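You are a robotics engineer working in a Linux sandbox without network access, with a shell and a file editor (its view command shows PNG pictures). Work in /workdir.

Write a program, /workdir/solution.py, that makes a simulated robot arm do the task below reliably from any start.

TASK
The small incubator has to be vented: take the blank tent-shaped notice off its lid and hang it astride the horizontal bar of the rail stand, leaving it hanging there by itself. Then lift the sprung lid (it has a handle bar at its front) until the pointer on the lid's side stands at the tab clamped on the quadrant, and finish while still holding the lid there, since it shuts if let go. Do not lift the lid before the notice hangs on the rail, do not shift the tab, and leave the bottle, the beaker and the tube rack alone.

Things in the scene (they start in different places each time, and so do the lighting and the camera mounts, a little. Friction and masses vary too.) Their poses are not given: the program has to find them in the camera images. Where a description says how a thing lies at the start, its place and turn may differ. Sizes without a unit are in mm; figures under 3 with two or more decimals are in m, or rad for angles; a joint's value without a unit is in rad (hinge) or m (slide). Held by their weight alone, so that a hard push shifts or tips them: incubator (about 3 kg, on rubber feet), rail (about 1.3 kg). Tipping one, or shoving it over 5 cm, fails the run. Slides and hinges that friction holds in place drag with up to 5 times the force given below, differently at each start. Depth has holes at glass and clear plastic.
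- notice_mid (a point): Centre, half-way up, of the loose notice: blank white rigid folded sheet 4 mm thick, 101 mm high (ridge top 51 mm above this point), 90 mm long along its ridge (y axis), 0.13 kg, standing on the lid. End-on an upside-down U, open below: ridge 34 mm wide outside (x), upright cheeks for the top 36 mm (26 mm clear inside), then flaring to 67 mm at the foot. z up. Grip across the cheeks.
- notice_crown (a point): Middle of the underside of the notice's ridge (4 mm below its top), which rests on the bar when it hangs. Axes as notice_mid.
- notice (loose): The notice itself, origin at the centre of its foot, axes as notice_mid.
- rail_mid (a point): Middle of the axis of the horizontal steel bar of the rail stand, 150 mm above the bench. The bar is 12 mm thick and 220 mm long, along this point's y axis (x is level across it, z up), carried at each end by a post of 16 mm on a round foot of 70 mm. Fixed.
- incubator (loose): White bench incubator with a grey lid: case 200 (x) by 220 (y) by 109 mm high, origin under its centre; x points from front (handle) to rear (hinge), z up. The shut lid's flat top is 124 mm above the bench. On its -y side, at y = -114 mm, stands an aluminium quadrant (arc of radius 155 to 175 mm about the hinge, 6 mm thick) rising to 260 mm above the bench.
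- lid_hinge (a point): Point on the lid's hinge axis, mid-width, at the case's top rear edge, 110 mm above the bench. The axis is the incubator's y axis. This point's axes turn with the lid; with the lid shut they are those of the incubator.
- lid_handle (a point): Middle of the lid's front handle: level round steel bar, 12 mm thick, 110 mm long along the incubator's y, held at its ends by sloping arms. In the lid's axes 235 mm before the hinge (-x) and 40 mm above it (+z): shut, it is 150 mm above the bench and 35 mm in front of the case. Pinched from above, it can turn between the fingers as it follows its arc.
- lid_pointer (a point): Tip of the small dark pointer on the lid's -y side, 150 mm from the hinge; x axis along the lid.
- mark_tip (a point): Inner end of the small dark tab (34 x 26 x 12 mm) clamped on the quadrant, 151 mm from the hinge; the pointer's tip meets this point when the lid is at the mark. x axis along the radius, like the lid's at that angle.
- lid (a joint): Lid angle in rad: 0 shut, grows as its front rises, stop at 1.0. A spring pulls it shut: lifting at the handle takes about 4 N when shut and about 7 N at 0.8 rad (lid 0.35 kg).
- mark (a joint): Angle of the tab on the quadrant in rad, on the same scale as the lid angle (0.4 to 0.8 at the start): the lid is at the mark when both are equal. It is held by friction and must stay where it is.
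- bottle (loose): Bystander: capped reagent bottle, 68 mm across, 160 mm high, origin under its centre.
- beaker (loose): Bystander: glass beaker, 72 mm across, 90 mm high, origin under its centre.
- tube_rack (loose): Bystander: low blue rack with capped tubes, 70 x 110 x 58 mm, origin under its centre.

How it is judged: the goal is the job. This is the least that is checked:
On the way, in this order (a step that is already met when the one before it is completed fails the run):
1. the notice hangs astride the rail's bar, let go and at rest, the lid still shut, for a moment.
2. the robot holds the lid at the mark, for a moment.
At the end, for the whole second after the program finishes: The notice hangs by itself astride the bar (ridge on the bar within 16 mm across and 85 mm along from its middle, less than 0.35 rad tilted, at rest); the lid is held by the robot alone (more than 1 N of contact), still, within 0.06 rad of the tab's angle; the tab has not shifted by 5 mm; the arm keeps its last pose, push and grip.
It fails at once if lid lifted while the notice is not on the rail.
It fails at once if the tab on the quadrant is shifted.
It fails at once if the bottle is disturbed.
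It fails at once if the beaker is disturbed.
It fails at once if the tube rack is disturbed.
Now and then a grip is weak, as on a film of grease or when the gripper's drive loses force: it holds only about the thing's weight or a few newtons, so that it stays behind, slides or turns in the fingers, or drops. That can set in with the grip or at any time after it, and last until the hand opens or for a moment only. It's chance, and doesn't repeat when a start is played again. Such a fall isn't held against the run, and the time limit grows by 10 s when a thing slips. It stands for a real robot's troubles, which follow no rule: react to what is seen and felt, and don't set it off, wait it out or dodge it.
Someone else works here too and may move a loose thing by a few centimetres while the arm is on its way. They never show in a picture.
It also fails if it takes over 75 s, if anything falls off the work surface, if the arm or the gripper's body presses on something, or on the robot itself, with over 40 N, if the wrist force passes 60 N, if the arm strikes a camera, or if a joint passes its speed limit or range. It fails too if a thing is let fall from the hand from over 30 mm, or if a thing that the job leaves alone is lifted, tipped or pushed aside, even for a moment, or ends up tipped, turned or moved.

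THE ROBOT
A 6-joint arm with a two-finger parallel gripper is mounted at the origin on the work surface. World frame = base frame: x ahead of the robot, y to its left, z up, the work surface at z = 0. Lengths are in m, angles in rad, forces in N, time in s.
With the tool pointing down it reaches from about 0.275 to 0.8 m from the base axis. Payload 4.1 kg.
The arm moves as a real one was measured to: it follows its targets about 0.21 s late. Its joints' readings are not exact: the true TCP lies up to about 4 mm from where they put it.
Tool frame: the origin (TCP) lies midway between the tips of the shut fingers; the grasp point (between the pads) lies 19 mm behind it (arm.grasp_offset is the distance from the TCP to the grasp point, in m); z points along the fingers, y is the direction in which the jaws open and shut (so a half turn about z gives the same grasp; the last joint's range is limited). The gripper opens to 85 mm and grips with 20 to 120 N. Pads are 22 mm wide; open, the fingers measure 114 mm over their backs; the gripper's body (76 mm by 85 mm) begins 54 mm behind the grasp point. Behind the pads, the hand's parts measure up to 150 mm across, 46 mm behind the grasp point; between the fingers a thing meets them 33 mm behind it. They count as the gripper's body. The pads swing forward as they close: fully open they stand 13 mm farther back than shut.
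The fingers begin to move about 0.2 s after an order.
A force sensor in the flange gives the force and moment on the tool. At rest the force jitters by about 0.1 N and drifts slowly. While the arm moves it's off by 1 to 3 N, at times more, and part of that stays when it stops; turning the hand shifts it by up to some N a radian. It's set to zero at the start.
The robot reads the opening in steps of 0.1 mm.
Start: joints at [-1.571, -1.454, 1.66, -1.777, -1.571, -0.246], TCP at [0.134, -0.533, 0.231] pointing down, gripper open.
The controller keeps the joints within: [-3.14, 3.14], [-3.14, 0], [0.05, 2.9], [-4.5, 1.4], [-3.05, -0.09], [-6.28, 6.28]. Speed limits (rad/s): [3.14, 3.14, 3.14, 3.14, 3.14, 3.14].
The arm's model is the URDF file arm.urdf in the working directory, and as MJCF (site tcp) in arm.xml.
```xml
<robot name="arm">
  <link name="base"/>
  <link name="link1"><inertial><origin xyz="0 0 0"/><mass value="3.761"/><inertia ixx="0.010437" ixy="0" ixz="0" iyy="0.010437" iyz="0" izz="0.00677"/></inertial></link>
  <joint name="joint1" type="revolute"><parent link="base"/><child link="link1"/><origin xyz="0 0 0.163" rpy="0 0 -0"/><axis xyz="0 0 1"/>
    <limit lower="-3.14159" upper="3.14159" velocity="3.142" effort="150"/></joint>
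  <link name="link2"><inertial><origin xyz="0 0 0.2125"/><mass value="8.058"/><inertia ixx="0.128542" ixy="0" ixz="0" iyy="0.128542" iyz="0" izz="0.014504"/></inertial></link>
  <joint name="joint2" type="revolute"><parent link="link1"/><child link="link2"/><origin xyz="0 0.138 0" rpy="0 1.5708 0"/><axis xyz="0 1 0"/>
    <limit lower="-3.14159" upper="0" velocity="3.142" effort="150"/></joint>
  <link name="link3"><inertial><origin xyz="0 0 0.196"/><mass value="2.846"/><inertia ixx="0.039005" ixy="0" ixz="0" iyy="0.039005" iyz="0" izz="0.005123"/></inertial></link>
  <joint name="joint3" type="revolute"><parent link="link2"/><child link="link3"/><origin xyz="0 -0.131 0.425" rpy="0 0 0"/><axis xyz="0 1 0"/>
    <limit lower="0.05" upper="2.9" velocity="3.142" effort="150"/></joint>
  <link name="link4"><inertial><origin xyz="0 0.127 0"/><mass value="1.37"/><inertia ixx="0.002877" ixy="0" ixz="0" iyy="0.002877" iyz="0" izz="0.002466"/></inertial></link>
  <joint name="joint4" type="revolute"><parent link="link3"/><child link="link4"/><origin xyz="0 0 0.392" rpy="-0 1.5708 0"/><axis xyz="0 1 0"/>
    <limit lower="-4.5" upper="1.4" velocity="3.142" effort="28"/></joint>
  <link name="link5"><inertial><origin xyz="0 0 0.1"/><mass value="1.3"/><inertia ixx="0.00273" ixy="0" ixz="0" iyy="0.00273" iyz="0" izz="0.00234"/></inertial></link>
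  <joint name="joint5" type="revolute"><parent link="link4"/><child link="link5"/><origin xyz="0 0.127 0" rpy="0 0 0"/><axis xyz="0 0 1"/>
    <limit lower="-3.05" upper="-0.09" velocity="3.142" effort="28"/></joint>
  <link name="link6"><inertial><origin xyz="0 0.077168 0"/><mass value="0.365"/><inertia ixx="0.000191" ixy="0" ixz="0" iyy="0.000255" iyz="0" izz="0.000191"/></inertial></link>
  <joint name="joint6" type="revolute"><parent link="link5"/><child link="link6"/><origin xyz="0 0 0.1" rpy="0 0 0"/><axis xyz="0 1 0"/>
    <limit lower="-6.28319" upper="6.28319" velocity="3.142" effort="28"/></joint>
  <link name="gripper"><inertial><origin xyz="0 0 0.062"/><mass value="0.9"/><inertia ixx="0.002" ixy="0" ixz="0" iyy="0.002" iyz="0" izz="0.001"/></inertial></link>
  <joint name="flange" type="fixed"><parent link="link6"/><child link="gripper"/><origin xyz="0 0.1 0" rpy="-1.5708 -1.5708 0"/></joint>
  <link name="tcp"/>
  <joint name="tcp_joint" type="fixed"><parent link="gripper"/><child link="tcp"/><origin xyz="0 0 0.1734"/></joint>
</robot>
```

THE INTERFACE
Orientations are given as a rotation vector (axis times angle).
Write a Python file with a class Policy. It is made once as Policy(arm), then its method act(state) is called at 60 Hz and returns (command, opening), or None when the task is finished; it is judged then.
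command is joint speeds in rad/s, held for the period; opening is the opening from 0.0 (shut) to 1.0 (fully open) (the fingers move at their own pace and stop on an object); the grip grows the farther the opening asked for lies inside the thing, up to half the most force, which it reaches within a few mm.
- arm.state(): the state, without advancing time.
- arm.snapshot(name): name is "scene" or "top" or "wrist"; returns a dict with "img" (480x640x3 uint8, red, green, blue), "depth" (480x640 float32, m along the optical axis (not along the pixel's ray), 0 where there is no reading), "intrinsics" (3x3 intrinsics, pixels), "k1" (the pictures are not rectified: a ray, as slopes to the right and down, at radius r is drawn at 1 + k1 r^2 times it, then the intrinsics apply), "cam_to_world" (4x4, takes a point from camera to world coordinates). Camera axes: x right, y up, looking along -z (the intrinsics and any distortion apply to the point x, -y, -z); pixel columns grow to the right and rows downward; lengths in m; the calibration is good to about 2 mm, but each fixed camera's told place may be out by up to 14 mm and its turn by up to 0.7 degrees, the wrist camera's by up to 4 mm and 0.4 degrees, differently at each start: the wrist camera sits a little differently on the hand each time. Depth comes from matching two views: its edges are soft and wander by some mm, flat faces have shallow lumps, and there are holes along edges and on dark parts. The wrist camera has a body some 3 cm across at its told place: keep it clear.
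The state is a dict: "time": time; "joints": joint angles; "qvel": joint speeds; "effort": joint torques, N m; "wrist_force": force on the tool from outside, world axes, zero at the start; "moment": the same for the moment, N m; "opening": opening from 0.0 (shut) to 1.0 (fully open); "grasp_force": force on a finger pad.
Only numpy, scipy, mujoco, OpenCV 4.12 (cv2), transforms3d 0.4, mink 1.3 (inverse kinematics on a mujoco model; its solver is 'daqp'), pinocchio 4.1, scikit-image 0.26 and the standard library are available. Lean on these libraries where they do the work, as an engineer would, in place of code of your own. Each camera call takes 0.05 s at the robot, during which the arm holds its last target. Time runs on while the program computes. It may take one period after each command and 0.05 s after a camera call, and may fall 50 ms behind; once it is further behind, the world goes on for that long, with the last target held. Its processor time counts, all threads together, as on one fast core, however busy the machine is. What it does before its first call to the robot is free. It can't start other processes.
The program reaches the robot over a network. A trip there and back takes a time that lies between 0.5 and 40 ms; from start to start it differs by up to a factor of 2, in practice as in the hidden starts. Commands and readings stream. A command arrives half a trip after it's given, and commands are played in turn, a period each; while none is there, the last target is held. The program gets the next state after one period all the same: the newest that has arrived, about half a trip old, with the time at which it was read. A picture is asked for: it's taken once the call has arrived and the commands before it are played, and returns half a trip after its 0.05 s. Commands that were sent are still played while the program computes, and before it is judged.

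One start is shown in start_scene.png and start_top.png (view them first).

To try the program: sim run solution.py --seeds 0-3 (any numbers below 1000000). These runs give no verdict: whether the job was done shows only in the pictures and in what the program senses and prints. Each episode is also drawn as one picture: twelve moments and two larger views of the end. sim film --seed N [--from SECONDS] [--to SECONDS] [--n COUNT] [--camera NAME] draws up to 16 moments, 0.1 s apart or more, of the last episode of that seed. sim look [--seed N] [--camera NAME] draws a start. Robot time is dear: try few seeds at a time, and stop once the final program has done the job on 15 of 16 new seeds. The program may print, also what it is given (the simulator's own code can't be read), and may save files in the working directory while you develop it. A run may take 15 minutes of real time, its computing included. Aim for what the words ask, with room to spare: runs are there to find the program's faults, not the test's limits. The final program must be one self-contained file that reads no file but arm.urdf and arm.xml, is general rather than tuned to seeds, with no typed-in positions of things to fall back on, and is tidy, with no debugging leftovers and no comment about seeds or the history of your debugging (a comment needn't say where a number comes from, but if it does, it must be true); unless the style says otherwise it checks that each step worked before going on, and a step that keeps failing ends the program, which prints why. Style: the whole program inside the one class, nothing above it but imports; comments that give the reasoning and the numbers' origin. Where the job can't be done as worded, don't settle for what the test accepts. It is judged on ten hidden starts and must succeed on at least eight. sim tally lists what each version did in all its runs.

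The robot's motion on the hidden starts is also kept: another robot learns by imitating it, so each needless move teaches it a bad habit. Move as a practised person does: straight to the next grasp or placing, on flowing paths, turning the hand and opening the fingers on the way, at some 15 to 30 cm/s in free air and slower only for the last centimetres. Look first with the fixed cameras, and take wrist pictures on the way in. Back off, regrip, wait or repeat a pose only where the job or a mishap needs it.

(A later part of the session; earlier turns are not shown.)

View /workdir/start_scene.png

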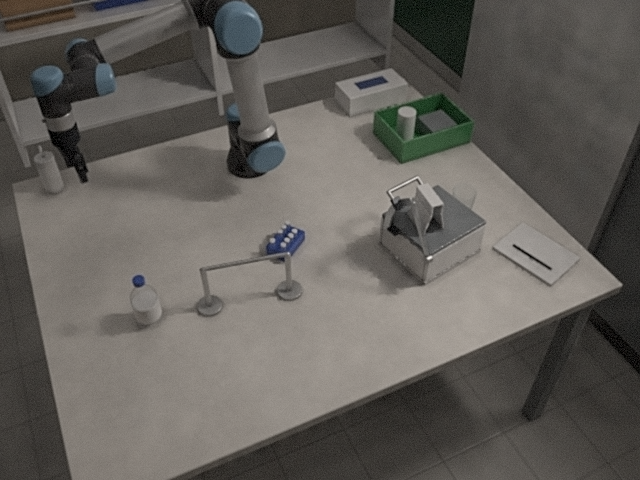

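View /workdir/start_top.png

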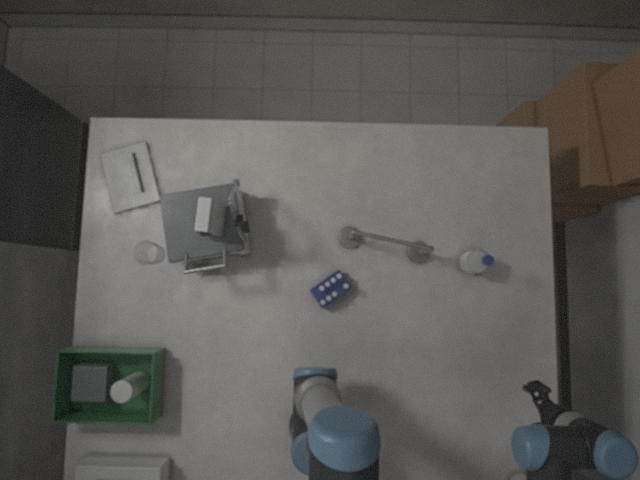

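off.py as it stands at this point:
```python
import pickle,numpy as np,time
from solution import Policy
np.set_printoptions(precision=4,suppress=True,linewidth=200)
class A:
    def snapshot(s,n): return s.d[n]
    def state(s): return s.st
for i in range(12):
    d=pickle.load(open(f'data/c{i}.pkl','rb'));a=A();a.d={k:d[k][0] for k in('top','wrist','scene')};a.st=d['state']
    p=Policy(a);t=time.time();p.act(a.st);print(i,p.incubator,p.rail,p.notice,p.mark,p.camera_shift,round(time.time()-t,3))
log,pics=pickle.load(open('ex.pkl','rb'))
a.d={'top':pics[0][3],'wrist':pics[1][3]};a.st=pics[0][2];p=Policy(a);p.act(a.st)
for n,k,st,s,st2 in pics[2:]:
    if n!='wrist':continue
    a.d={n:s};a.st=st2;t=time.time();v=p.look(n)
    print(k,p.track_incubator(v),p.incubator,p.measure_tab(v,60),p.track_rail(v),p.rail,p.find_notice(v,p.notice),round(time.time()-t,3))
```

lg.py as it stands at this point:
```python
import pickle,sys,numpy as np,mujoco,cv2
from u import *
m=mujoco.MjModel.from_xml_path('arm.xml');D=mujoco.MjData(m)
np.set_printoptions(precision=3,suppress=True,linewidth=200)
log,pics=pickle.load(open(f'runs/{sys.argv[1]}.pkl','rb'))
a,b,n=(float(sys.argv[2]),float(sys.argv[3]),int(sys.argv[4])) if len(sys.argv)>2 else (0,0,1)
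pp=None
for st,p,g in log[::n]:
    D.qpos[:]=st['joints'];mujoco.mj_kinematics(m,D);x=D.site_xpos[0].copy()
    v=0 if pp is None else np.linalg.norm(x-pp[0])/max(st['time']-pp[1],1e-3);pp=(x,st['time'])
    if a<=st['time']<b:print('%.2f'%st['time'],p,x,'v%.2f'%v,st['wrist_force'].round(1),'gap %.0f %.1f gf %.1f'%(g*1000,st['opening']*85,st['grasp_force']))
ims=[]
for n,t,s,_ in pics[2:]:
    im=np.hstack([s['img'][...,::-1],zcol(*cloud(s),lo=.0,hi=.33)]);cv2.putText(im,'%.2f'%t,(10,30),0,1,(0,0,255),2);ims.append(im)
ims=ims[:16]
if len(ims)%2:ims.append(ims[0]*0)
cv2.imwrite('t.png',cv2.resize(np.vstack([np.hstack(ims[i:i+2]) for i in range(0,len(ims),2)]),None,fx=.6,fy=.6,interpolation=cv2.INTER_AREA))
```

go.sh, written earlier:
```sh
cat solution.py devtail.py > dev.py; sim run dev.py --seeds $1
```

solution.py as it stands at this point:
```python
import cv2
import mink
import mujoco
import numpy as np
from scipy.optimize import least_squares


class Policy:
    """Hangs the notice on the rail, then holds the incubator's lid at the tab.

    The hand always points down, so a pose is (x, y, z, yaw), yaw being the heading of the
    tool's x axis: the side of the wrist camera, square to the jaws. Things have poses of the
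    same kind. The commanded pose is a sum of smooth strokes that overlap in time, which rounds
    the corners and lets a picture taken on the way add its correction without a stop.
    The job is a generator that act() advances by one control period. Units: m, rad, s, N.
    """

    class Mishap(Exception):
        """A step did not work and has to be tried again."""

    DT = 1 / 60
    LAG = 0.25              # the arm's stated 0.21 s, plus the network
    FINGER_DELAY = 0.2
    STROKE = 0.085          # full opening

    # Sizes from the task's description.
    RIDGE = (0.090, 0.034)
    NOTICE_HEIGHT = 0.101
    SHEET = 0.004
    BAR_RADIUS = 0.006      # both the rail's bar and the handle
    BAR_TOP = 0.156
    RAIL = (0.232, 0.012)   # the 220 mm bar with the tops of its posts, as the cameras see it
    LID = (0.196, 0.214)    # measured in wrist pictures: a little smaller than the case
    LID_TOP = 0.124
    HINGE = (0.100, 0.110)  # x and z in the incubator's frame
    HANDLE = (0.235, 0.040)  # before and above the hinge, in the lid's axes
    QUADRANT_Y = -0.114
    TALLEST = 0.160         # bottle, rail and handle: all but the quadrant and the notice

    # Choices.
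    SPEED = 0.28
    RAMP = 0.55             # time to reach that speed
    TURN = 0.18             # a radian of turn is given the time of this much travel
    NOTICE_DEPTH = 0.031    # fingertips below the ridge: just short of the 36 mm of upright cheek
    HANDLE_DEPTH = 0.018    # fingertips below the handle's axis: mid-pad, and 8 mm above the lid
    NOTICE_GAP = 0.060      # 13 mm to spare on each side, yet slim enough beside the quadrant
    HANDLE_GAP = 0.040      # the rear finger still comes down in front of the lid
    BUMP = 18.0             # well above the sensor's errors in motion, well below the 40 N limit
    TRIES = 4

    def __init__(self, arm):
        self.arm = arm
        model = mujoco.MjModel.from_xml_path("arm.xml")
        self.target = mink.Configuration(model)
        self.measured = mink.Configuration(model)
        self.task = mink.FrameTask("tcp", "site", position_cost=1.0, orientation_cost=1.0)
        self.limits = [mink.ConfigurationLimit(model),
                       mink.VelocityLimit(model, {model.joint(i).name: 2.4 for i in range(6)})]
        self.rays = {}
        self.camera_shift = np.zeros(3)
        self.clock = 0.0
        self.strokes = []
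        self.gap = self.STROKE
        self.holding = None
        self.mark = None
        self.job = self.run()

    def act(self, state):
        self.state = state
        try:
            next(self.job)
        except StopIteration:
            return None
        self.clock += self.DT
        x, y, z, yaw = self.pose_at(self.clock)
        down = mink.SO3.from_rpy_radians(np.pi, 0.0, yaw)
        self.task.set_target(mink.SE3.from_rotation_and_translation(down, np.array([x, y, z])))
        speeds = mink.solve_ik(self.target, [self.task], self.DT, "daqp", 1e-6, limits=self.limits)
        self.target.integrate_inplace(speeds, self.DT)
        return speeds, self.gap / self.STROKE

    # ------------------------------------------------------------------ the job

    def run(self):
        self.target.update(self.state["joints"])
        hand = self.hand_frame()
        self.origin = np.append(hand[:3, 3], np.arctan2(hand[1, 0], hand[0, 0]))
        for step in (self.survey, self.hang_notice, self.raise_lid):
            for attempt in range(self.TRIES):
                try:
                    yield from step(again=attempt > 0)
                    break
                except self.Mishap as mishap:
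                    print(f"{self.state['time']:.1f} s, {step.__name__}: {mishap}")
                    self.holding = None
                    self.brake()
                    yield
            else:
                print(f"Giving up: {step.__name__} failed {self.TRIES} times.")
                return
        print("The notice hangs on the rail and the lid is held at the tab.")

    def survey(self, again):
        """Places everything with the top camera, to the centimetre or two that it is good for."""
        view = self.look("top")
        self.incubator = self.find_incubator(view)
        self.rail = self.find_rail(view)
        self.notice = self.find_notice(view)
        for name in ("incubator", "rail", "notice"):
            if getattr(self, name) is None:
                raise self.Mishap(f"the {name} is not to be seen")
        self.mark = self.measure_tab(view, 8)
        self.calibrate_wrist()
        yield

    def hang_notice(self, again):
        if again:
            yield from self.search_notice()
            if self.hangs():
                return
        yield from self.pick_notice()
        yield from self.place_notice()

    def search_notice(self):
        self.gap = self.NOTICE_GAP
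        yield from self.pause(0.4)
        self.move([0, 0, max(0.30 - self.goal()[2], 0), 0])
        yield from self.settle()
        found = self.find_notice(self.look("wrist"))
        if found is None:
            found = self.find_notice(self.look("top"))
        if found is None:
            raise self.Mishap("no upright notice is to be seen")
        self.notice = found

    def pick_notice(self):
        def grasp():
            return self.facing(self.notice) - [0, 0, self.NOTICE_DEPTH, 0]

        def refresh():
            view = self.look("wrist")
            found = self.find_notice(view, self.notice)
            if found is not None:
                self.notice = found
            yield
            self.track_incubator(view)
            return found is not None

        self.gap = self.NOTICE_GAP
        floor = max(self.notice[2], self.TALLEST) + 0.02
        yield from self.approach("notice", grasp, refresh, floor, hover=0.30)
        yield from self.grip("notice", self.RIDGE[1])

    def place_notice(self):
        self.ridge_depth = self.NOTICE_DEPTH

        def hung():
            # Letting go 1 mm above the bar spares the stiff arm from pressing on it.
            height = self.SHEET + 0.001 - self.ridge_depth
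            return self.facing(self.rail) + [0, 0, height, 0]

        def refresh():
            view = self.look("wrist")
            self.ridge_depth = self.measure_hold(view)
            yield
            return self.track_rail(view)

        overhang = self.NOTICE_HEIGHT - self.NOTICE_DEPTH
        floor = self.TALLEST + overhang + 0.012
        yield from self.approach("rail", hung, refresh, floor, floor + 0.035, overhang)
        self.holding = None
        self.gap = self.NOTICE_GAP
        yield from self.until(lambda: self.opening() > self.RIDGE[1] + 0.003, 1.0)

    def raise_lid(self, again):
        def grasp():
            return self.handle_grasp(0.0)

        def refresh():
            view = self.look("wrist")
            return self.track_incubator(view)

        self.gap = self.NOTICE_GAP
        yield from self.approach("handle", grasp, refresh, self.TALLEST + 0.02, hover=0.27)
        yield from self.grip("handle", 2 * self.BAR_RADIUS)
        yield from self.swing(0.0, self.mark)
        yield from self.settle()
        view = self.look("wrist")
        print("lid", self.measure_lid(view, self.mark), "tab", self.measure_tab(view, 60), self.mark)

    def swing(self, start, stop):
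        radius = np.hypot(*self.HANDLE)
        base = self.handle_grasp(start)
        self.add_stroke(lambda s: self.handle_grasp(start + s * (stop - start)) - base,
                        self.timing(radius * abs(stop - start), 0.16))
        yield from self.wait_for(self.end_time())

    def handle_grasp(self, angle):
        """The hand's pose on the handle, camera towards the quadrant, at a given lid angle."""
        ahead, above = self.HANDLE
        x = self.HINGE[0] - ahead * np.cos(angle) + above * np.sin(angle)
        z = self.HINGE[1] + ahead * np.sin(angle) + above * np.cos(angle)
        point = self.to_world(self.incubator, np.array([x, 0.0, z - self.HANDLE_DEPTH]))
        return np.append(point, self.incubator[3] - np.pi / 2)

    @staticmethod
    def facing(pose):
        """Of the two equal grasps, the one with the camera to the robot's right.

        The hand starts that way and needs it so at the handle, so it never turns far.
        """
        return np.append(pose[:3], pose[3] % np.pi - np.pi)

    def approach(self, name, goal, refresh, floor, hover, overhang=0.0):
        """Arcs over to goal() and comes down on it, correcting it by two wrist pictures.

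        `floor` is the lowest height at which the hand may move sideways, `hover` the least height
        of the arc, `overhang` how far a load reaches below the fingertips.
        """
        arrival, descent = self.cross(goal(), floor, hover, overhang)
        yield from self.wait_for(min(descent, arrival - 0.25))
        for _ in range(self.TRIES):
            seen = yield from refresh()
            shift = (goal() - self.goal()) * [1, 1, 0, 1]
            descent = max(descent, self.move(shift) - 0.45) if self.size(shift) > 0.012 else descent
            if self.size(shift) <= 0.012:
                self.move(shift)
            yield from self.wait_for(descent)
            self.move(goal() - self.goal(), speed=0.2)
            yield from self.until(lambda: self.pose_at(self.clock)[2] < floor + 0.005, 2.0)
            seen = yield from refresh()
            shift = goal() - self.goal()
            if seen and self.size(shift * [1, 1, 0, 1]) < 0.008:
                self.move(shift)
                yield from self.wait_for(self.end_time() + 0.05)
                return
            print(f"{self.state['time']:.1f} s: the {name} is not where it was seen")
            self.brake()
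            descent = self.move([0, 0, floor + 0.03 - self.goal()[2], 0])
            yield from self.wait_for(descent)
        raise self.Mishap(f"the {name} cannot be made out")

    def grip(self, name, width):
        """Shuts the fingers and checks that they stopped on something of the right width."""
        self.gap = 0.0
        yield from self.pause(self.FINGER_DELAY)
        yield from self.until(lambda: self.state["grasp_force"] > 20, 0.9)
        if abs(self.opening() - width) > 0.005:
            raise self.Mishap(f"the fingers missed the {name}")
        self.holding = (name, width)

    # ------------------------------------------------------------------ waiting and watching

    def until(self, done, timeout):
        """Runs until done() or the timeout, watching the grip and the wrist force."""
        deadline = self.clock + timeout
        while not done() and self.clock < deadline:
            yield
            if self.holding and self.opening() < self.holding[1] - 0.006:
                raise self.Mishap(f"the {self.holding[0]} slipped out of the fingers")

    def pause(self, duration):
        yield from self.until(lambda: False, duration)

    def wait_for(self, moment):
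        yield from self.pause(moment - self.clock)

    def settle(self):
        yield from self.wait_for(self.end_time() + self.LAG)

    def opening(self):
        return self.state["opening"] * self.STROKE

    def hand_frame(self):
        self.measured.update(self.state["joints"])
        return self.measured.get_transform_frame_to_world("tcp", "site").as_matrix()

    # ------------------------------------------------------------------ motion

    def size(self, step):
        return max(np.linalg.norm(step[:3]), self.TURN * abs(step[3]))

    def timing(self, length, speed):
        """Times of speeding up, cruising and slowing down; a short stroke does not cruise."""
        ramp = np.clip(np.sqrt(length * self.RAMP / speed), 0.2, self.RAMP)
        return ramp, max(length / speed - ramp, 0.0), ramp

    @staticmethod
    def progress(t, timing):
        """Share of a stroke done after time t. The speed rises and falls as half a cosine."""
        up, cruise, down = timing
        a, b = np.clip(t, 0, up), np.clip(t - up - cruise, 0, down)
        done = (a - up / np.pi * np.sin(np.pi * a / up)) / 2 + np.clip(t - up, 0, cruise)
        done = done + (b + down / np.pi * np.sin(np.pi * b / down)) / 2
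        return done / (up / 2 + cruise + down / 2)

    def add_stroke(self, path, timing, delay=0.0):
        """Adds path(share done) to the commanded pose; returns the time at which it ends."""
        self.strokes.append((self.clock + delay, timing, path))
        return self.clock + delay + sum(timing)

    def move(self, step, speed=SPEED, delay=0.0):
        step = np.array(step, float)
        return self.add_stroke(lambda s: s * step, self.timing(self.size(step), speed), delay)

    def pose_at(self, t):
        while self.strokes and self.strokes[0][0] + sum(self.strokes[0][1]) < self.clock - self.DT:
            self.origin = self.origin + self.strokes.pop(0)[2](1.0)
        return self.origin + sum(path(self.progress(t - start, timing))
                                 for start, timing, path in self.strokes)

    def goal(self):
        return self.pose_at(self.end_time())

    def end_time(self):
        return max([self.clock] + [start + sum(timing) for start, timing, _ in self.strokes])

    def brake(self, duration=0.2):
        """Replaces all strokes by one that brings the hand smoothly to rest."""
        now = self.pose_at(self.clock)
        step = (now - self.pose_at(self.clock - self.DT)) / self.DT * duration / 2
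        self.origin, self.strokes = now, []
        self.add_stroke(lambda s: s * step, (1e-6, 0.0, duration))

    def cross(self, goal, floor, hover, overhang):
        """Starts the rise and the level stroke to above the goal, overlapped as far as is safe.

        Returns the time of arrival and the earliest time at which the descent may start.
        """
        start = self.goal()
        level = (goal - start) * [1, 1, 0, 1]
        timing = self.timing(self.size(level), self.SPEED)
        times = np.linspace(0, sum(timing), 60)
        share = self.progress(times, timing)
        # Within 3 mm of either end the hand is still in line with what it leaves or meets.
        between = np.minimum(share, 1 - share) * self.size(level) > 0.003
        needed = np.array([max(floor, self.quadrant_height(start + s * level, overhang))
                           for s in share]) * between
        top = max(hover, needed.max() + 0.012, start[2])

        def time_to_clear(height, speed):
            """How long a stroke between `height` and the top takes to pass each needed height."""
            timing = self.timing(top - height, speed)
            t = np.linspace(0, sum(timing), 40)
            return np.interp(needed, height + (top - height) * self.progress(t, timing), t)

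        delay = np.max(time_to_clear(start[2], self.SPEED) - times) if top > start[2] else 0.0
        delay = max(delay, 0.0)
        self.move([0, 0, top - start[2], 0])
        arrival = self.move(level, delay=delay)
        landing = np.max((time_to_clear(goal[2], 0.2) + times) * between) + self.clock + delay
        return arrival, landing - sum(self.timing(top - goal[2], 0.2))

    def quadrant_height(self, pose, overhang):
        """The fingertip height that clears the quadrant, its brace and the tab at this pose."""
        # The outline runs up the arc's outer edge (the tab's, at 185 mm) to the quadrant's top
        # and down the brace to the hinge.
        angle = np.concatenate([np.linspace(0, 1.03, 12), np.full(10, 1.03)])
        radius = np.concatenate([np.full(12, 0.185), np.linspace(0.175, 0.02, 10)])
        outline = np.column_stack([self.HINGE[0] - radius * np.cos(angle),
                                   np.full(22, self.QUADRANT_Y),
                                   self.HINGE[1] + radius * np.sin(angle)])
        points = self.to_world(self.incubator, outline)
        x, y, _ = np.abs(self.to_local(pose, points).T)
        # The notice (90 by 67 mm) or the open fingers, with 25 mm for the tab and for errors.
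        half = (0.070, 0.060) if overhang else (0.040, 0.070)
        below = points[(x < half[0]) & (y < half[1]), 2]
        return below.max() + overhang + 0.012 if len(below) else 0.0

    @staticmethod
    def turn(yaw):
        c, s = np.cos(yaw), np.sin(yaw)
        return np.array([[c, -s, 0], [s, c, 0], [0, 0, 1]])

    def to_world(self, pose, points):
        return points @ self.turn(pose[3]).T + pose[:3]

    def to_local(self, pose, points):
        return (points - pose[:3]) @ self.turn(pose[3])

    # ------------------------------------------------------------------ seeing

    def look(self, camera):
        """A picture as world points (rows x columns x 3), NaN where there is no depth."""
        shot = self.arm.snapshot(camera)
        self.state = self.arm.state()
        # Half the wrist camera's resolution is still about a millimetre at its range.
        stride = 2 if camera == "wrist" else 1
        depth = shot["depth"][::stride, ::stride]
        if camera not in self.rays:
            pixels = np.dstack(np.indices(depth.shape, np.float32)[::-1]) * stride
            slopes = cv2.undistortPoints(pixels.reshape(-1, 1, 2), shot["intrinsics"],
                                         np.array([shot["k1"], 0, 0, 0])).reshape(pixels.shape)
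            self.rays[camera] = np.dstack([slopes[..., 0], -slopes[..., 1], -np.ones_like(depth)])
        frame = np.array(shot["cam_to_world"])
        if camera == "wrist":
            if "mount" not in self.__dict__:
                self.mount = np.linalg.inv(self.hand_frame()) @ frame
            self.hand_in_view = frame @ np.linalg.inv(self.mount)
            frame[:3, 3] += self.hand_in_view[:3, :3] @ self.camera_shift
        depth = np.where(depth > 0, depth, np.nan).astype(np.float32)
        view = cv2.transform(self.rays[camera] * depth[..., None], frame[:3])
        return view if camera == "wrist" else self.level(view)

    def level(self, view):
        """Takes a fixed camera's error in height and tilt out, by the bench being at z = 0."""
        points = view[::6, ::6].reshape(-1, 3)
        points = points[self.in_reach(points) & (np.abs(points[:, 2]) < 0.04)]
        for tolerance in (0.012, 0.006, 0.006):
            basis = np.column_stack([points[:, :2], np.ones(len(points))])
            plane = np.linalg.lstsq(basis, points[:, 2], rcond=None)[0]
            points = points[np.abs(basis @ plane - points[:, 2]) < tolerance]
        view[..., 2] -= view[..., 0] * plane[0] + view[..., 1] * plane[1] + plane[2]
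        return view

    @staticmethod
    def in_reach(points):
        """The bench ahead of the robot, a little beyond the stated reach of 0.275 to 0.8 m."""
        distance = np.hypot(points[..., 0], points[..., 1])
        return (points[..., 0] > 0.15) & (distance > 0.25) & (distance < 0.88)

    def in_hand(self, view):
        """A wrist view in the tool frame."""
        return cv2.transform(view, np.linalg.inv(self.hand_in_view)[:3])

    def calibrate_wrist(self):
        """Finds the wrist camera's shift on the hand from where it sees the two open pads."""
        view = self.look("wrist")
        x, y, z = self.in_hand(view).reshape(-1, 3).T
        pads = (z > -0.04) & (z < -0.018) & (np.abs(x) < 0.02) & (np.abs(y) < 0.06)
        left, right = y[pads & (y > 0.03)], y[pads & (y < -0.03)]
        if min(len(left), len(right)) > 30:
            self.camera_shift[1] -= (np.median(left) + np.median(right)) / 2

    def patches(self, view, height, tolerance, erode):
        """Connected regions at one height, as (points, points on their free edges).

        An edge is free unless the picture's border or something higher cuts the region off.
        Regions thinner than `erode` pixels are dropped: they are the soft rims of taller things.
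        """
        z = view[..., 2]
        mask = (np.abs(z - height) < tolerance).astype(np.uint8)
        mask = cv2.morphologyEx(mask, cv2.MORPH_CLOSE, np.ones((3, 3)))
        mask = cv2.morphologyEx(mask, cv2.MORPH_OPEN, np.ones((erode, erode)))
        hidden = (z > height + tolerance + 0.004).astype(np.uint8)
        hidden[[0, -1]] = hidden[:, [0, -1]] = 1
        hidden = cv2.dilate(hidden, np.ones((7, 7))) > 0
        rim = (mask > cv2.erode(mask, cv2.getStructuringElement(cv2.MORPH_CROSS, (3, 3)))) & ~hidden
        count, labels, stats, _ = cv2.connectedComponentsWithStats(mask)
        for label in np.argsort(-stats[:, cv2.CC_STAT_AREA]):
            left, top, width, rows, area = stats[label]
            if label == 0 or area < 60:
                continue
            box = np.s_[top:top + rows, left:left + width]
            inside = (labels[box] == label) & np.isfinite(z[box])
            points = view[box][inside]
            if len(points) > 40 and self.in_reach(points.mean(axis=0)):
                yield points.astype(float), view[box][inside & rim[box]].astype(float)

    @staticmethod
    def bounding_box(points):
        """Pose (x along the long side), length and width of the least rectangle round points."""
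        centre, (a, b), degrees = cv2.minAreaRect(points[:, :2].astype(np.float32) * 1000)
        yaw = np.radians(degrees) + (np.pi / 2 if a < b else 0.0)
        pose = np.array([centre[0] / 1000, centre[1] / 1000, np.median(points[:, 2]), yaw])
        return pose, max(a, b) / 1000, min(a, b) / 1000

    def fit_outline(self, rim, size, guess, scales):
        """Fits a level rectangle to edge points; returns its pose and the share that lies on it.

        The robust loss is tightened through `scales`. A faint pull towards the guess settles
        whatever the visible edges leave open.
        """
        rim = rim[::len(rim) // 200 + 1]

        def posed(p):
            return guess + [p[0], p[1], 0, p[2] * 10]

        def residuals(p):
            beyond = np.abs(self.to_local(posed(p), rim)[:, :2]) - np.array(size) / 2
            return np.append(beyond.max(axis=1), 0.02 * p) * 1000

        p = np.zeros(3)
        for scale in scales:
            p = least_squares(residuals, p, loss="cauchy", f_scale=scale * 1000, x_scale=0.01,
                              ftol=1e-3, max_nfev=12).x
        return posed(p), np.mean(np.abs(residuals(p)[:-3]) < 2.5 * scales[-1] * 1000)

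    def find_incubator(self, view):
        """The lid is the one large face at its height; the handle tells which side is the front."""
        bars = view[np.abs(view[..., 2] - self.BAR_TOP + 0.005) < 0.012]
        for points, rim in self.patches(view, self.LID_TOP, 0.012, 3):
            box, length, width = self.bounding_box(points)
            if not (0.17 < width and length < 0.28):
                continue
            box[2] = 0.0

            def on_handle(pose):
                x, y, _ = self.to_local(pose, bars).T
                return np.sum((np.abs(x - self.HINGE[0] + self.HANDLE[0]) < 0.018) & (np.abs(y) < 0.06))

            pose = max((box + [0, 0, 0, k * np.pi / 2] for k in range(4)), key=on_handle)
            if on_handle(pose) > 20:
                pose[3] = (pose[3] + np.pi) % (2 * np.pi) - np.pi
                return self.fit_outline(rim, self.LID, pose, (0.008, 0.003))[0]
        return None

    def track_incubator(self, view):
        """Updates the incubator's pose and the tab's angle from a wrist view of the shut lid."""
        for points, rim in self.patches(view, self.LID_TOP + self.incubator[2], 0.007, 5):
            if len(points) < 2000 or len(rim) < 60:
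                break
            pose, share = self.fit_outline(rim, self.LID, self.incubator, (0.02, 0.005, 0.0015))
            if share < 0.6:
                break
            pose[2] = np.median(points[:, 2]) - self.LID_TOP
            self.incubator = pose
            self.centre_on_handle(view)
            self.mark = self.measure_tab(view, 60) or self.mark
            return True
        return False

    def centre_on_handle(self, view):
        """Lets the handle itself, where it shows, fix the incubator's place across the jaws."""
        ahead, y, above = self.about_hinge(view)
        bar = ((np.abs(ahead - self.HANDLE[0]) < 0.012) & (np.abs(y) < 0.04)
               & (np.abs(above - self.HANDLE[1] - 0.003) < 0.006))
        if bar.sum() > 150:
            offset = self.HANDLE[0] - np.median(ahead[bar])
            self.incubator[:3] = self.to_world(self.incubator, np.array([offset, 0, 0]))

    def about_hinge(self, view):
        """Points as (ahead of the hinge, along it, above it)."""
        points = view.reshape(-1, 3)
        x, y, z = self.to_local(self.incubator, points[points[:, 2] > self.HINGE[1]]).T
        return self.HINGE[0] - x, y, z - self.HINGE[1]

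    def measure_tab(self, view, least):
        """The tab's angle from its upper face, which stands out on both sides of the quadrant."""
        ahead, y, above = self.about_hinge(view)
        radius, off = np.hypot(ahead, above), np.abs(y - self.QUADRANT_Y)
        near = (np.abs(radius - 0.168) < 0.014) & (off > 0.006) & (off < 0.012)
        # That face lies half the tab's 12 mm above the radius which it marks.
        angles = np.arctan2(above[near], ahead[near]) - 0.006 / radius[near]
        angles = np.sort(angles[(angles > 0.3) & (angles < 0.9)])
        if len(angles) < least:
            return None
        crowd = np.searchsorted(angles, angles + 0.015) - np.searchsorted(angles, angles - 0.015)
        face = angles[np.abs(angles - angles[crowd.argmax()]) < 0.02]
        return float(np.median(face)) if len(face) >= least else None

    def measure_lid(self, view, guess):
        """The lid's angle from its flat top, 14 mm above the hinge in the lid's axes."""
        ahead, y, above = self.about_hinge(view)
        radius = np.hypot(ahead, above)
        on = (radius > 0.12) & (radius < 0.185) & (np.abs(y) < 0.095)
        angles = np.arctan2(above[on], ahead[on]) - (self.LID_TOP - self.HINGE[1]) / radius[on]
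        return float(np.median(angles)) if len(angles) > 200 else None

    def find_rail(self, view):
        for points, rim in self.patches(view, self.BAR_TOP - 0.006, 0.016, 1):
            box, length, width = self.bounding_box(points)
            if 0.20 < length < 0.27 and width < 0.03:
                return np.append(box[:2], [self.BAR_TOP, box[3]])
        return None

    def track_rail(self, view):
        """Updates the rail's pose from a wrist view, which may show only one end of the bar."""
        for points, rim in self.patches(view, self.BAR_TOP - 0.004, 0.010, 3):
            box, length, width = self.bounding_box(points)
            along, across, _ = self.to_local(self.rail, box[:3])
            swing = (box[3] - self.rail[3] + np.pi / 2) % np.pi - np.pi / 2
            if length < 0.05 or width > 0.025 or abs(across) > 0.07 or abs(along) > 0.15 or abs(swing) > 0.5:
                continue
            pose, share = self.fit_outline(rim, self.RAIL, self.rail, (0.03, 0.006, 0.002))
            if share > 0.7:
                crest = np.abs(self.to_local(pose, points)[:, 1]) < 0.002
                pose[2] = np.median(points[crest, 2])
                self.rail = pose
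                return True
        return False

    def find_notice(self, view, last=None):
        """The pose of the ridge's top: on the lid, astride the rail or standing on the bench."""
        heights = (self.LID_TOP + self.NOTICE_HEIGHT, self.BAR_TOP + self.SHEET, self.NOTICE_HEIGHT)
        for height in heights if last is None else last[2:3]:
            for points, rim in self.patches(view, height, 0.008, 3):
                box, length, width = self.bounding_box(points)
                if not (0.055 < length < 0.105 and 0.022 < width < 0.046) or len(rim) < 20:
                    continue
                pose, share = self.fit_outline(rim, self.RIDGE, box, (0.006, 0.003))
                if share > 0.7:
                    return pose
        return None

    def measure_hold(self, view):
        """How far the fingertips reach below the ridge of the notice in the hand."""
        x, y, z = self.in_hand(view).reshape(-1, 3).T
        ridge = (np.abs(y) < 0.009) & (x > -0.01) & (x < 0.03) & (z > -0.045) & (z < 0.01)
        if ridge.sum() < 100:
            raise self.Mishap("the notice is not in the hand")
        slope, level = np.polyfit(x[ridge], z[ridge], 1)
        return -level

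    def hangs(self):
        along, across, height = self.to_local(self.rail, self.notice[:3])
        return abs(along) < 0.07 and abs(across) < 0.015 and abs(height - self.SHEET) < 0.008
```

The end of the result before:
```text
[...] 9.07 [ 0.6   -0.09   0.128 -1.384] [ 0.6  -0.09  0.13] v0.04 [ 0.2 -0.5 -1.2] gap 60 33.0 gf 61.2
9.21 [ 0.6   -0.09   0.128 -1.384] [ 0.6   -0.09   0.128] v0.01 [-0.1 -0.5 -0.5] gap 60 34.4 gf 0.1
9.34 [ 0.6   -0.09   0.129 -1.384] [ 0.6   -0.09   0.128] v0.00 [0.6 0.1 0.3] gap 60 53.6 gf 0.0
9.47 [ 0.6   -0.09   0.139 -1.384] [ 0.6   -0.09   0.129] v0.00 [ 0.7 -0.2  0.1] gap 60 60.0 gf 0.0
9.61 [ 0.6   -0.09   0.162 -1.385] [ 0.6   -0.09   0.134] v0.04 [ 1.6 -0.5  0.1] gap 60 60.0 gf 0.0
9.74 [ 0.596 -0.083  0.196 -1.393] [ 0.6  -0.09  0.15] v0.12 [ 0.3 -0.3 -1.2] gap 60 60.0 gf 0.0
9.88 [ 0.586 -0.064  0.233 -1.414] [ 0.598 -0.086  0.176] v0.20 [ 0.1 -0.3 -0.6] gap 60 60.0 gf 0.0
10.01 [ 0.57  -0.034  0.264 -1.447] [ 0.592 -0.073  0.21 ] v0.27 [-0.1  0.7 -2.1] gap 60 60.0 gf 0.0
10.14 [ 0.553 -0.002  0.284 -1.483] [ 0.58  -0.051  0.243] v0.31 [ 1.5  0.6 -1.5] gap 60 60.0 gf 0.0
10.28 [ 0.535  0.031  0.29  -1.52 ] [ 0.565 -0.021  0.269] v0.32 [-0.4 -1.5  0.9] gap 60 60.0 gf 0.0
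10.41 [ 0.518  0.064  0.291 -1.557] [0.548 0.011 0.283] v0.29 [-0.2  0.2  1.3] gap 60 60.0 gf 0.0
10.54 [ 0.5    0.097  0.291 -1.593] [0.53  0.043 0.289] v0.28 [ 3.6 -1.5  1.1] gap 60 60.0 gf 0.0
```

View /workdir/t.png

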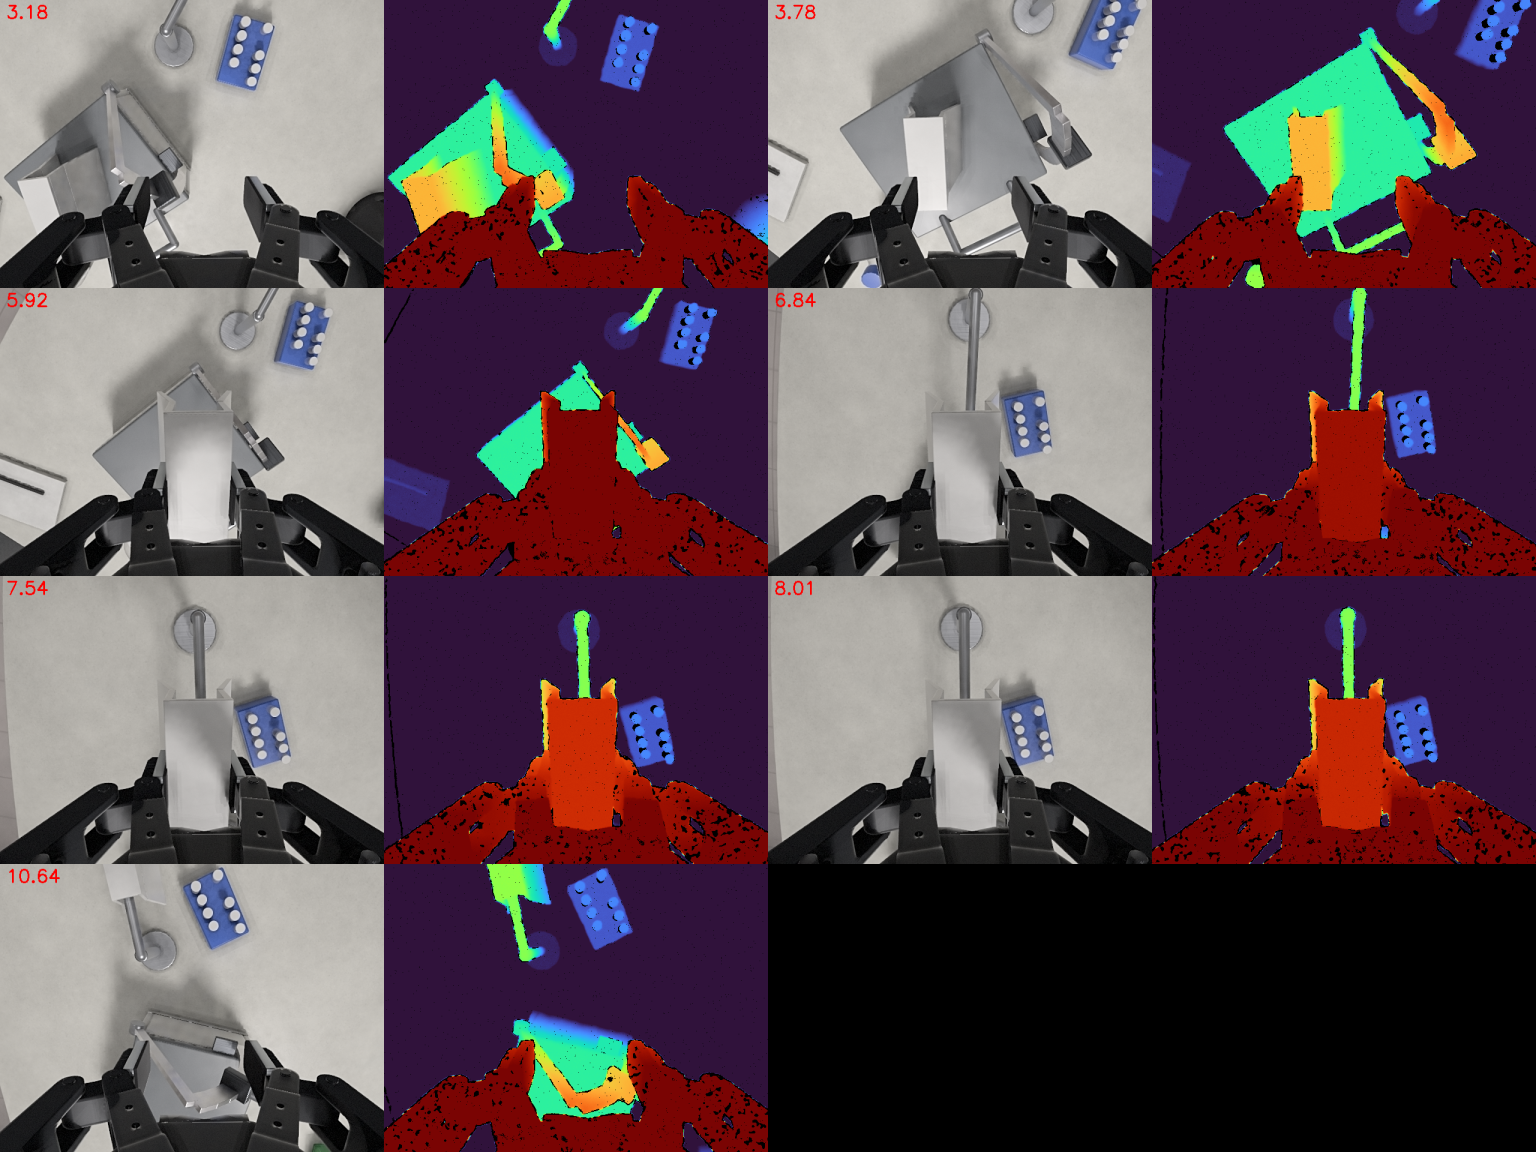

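```bash
cd /workdir; python - <<'E'
s=open('solution.py').read()
a=s.index("    def hang_notice(");b=s.index("    def handle_grasp(")
s=s[:a]+'''    def hang_notice(self, again):
        if again and not self.holding:
            yield from self.search_notice()
            if self.hangs():
                return
        if not self.holding:
            yield from self.pick_notice()
        yield from self.place_notice()

    def search_notice(self):
        self.gap = self.NOTICE_GAP
        yield from self.pause(0.4)
        self.move([0, 0, max(0.30 - self.goal()[2], 0), 0])
        yield from self.settle()
        found = self.find_notice(self.look("wrist"))
        if found is None:
            found = self.find_notice(self.look("top"))
        if found is None:
            raise self.Mishap("no upright notice is to be seen")
        self.notice = found

    def pick_notice(self):
        def grasp():
            return self.facing(self.notice) - [0, 0, self.NOTICE_DEPTH, 0]

        def refresh(view):
            self.track_incubator(view)
            found = self.find_notice(view, self.notice[2])
            if found is not None:
                self.notice = found
            return found is not None

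        self.gap = self.NOTICE_GAP
        floor = max(self.notice[2], self.TALLEST) + 0.02
        yield from self.approach("notice", grasp, refresh, floor, floor + 0.05, 0.009)
        yield from self.grip("notice", self.RIDGE[1])
        self.ridge_depth = self.NOTICE_DEPTH

    def place_notice(self):
        def hung():
            # Letting go 1 mm above the bar spares the stiff arm from pressing on it.
            return self.facing(self.rail) + [0, 0, self.SHEET + 0.001 - self.ridge_depth, 0]

        def refresh(view):
            self.ridge_depth = self.measure_hold(view)
            return self.track_rail(view)

        overhang = self.NOTICE_HEIGHT - self.ridge_depth
        floor = self.TALLEST + overhang + 0.012
        # The flared foot is 59 mm wide inside, so it takes the bar with 23 mm to spare.
        yield from self.approach("rail", hung, refresh, floor, floor + 0.045, 0.016, overhang)
        self.holding, self.gap = None, self.NOTICE_GAP
        yield from self.until(lambda: self.opening() > self.RIDGE[1] + 0.012, 1.0)
        self.notice = self.find_notice(self.look("wrist"), self.rail[2] + self.SHEET)
        if not self.hangs():
            raise self.Mishap("the notice does not hang on the bar")

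    def raise_lid(self, again):
        if self.holding:
            yield from self.swing(self.carried_angle(), 0.0)
            yield from self.settle()
            self.holding = None
        # The fingers narrow only once they are out of the notice, or else at once to let go.
        if again:
            self.gap = self.HANDLE_GAP
            yield from self.until(lambda: self.opening() > self.HANDLE_GAP - 0.01, 1.0)

        def refresh(view):
            self.gap = self.HANDLE_GAP
            return self.track_incubator(view)

        # From 0.28 m the wrist camera has the tab in view as well as the handle.
        floor = self.TALLEST + 0.02
        yield from self.approach("handle", lambda: self.handle_grasp(0.0), refresh, floor,
                                 floor + 0.03 if again else 0.28, 0.009)
        yield from self.grip("handle", 2 * self.BAR_RADIUS)
        # Failing any sight of the tab, the middle of its range brings it into view.
        yield from self.swing(0.0, self.mark or 0.6)
        yield from self.hold_at_mark()

    def hold_at_mark(self):
        """Compares lid and tab in one picture, trims, and checks that the lid stays put."""
        previous = None
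        for _ in range(6):
            yield from self.settle()
            view = self.look("wrist")
            lid = self.measure_lid(view)
            self.mark = self.measure_tab(view, 40) or self.mark
            if lid is None or self.mark is None:
                raise self.Mishap("the lid and the tab cannot be compared")
            if abs(lid - self.carried_angle()) > 0.05:
                raise self.Mishap("the handle has slid in the fingers")
            if abs(lid - self.mark) > 0.02:
                previous = None
                yield from self.swing(lid, self.mark)
            elif previous is not None and abs(lid - previous) < 0.003:
                return
            else:
                previous = lid
                yield from self.pause(0.15)
        raise self.Mishap("the lid does not stay at the tab")

    def swing(self, start, stop):
        """Carries the handle along its arc, from one lid angle to another."""
        base = self.handle_grasp(start)
        timing = self.timing(np.hypot(*self.HANDLE) * abs(stop - start), 0.17)
        end = self.add_stroke(lambda s: self.handle_grasp(start + s * (stop - start)) - base, timing)
        yield from self.wait_for(end)

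    def carried_angle(self):
        """The lid's angle if the handle is still where it was gripped."""
        rise = self.goal()[2] + self.HANDLE_DEPTH - self.incubator[2] - self.HINGE[1]
        return np.arcsin(rise / np.hypot(*self.HANDLE)) - np.arctan2(self.HANDLE[1], self.HANDLE[0])

'''+s[b:]
a=s.index("    def approach(");b=s.index("    def grip(")
s=s[:a]+'''    def approach(self, name, goal, refresh, floor, hover, slack, overhang=0.0):
        """Arcs over to goal() and comes down on it, corrected by two wrist pictures on the way.

        refresh(view) updates what goal() depends on and tells whether it saw it. Below `floor` the
        hand is among things, and must then be within `slack` of the goal across the jaws. `hover`
        is the least height of the arc, `overhang` how far a load reaches below the fingertips.
        """
        def sideways():
            return (goal() - self.goal()) * [1, 1, 0, 1]

        def lined_up(shift):
            along, across, _ = shift[:3] @ self.turn(self.goal()[3])
            return abs(across) < slack and abs(along) < 0.02 and abs(shift[3]) < 0.15

        arrival, descent = self.cross(goal(), floor, hover, overhang)
        self.move([0, 0, goal()[2] - self.goal()[2], 0], self.LANDING, descent - self.clock)
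        yield from self.wait_for(arrival - 0.3)
        for _ in range(self.TRIES):
            refresh(self.look("wrist"))
            if self.size(sideways()) > 0.025:
                # Too much to take out during the descent: that has to wait for it.
                self.brake()
                arrival = self.move(sideways() + [0, 0, max(floor + 0.03 - self.goal()[2], 0), 0])
                yield from self.wait_for(arrival - 0.3)
            self.move(goal() - self.goal(), self.LANDING)
            yield from self.until(lambda: self.pose_at(self.clock)[2] < floor + 0.008, 3.0)
            if refresh(self.look("wrist")) and lined_up(sideways()):
                self.move(goal() - self.goal())
                # The fingers' own delay covers the arm's lag.
                yield from self.wait_for(self.end_time() + 0.05)
                return
            print(f"{self.state['time']:.1f} s: the {name} is not where it was last seen")
            self.brake(0.15)
            self.move([0, 0, floor + 0.03 - self.goal()[2], 0])
            yield from self.pause(0.15)
            yield from self.wait_for(self.move(sideways()))
        raise self.Mishap(f"the {name} cannot be made out")

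'''+s[b:]
s=s.replace("""                    self.holding = None
                    self.brake()
""","""                    self.recoil()
""")
s=s.replace("""                raise self.Mishap(f"the {self.holding[0]} slipped out of the fingers")
""","""                name, self.holding = self.holding[0], None
                raise self.Mishap(f"the {name} slipped out of the fingers")
            if self.clock > self.wary_from and np.linalg.norm(self.state["wrist_force"]) > self.BUMP:
                self.wary_from = self.clock + 0.8
                raise self.Mishap("the hand has met an obstacle")
""")
s=s.replace("        self.mark = None\n","        self.mark = None\n        self.wary_from = 0.0\n")
s=s.replace("BUMP = 18.0             # well above the sensor's errors in motion, well below the 40 N limit","BUMP = 24.0             # above the lid's pull plus the sensor's errors, below the 40 N limit")
s=s.replace("    RAMP = 0.55 ","    LANDING = 0.2           # speed of a descent\n    RAMP = 0.55 ")
s=s.replace('''    def cross(''','''    def recoil(self):
        """Stops after a mishap; if the hand presses on something, takes the arm's lag back too."""
        if np.linalg.norm(self.state["wrist_force"]) < self.BUMP:
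            self.brake()
            return
        self.brake(2 * self.DT)
        back = np.append(self.hand_frame()[:3, 3] - self.goal()[:3], 0.0)
        self.add_stroke(lambda s: 1.3 * s * back, (0.04, 0.0, 0.08))

    def cross(''')
s=s.replace("""        landing = np.max((time_to_clear(goal[2], 0.2) + times) * between) + self.clock + delay
        return arrival, landing - sum(self.timing(top - goal[2], 0.2))""","""        # The way in is kept higher, so that a picture taken on it can still be acted on.
        needed = np.maximum(needed, max(floor + 0.025, hover - 0.035))
        landing = np.max((time_to_clear(goal[2], self.LANDING) + times)[share < 0.995])
        descent = landing - sum(self.timing(top - goal[2], self.LANDING))
        return arrival, max(self.clock + delay + descent, risen - 0.3)""")
s=s.replace("        self.move([0, 0, top - start[2], 0])\n","        risen = self.move([0, 0, top - start[2], 0])\n")
s=s.replace("return below.max() + overhang + 0.012 if len(below) else 0.0","return below.max() + overhang + 0.02 if len(below) else 0.0")
# patches: thickness in metres
s=s.replace("def patches(self, view, height, tolerance, erode):","def patches(self, view, height, tolerance, thinnest):")
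s=s.replace("Regions thinner than `erode` pixels are dropped: they are the soft rims of taller things.","Parts narrower than `thinnest` are dropped: bars, and the flanks of taller things.")
s=s.replace("        mask = cv2.morphologyEx(mask, cv2.MORPH_OPEN, np.ones((erode, erode)))\n","""        pixels = int(thinnest * self.focal / max(self.eye[2] - height, 0.05)) | 1
        disc = cv2.getStructuringElement(cv2.MORPH_ELLIPSE, (pixels, pixels))
        mask = cv2.morphologyEx(mask, cv2.MORPH_OPEN, disc)
""")
s=s.replace("        depth = np.where(depth > 0","        self.eye, self.focal = frame[:3, 3], shot[\"intrinsics\"][0][0] / stride\n        depth = np.where(depth > 0")
s=s.replace("self.LID_TOP, 0.012, 3)","self.LID_TOP, 0.012, 0.012)").replace("0.007, 5)","0.007, 0.008)").replace("0.016, 1)","0.016, 0.0)").replace("0.010, 3)","0.010, 0.005)").replace("height, 0.008, 3)","height, 0.008, 0.018)")
s=s.replace("def find_notice(self, view, last=None):","def find_notice(self, view, expected=None):").replace("for height in heights if last is None else last[2:3]:","for height in heights if expected is None else [expected]:")
s=s.replace("def measure_lid(self, view, guess):","def measure_lid(self, view):")
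s=s.replace("on = (radius > 0.12) & (radius < 0.185) & (np.abs(y) < 0.095)","on = (radius > 0.12) & (radius < 0.185) & (y > -0.095) & (y < 0)")
s=s.replace("        return -level\n","        # If it has turned in the fingers, its lower end will meet the bar first.\n        return -level - max(abs(slope) - 0.03, 0) * self.RIDGE[0] / 2\n")
s=s.replace("""    def hangs(self):
""","""    def hangs(self):
        if self.notice is None:
            return False
""")
s=s.replace("""            if "mount" not in self.__dict__:""","""            if self.mount is None:""").replace("        self.rays = {}\n","        self.rays = {}\n        self.mount = None\n")
open('solution.py','w').write(s)
E
python off.py | cut -c1-150; sh go.sh 0-1; cat notes/1.txt notes/2.txt; python lg.py 2 2.5 99 8
```

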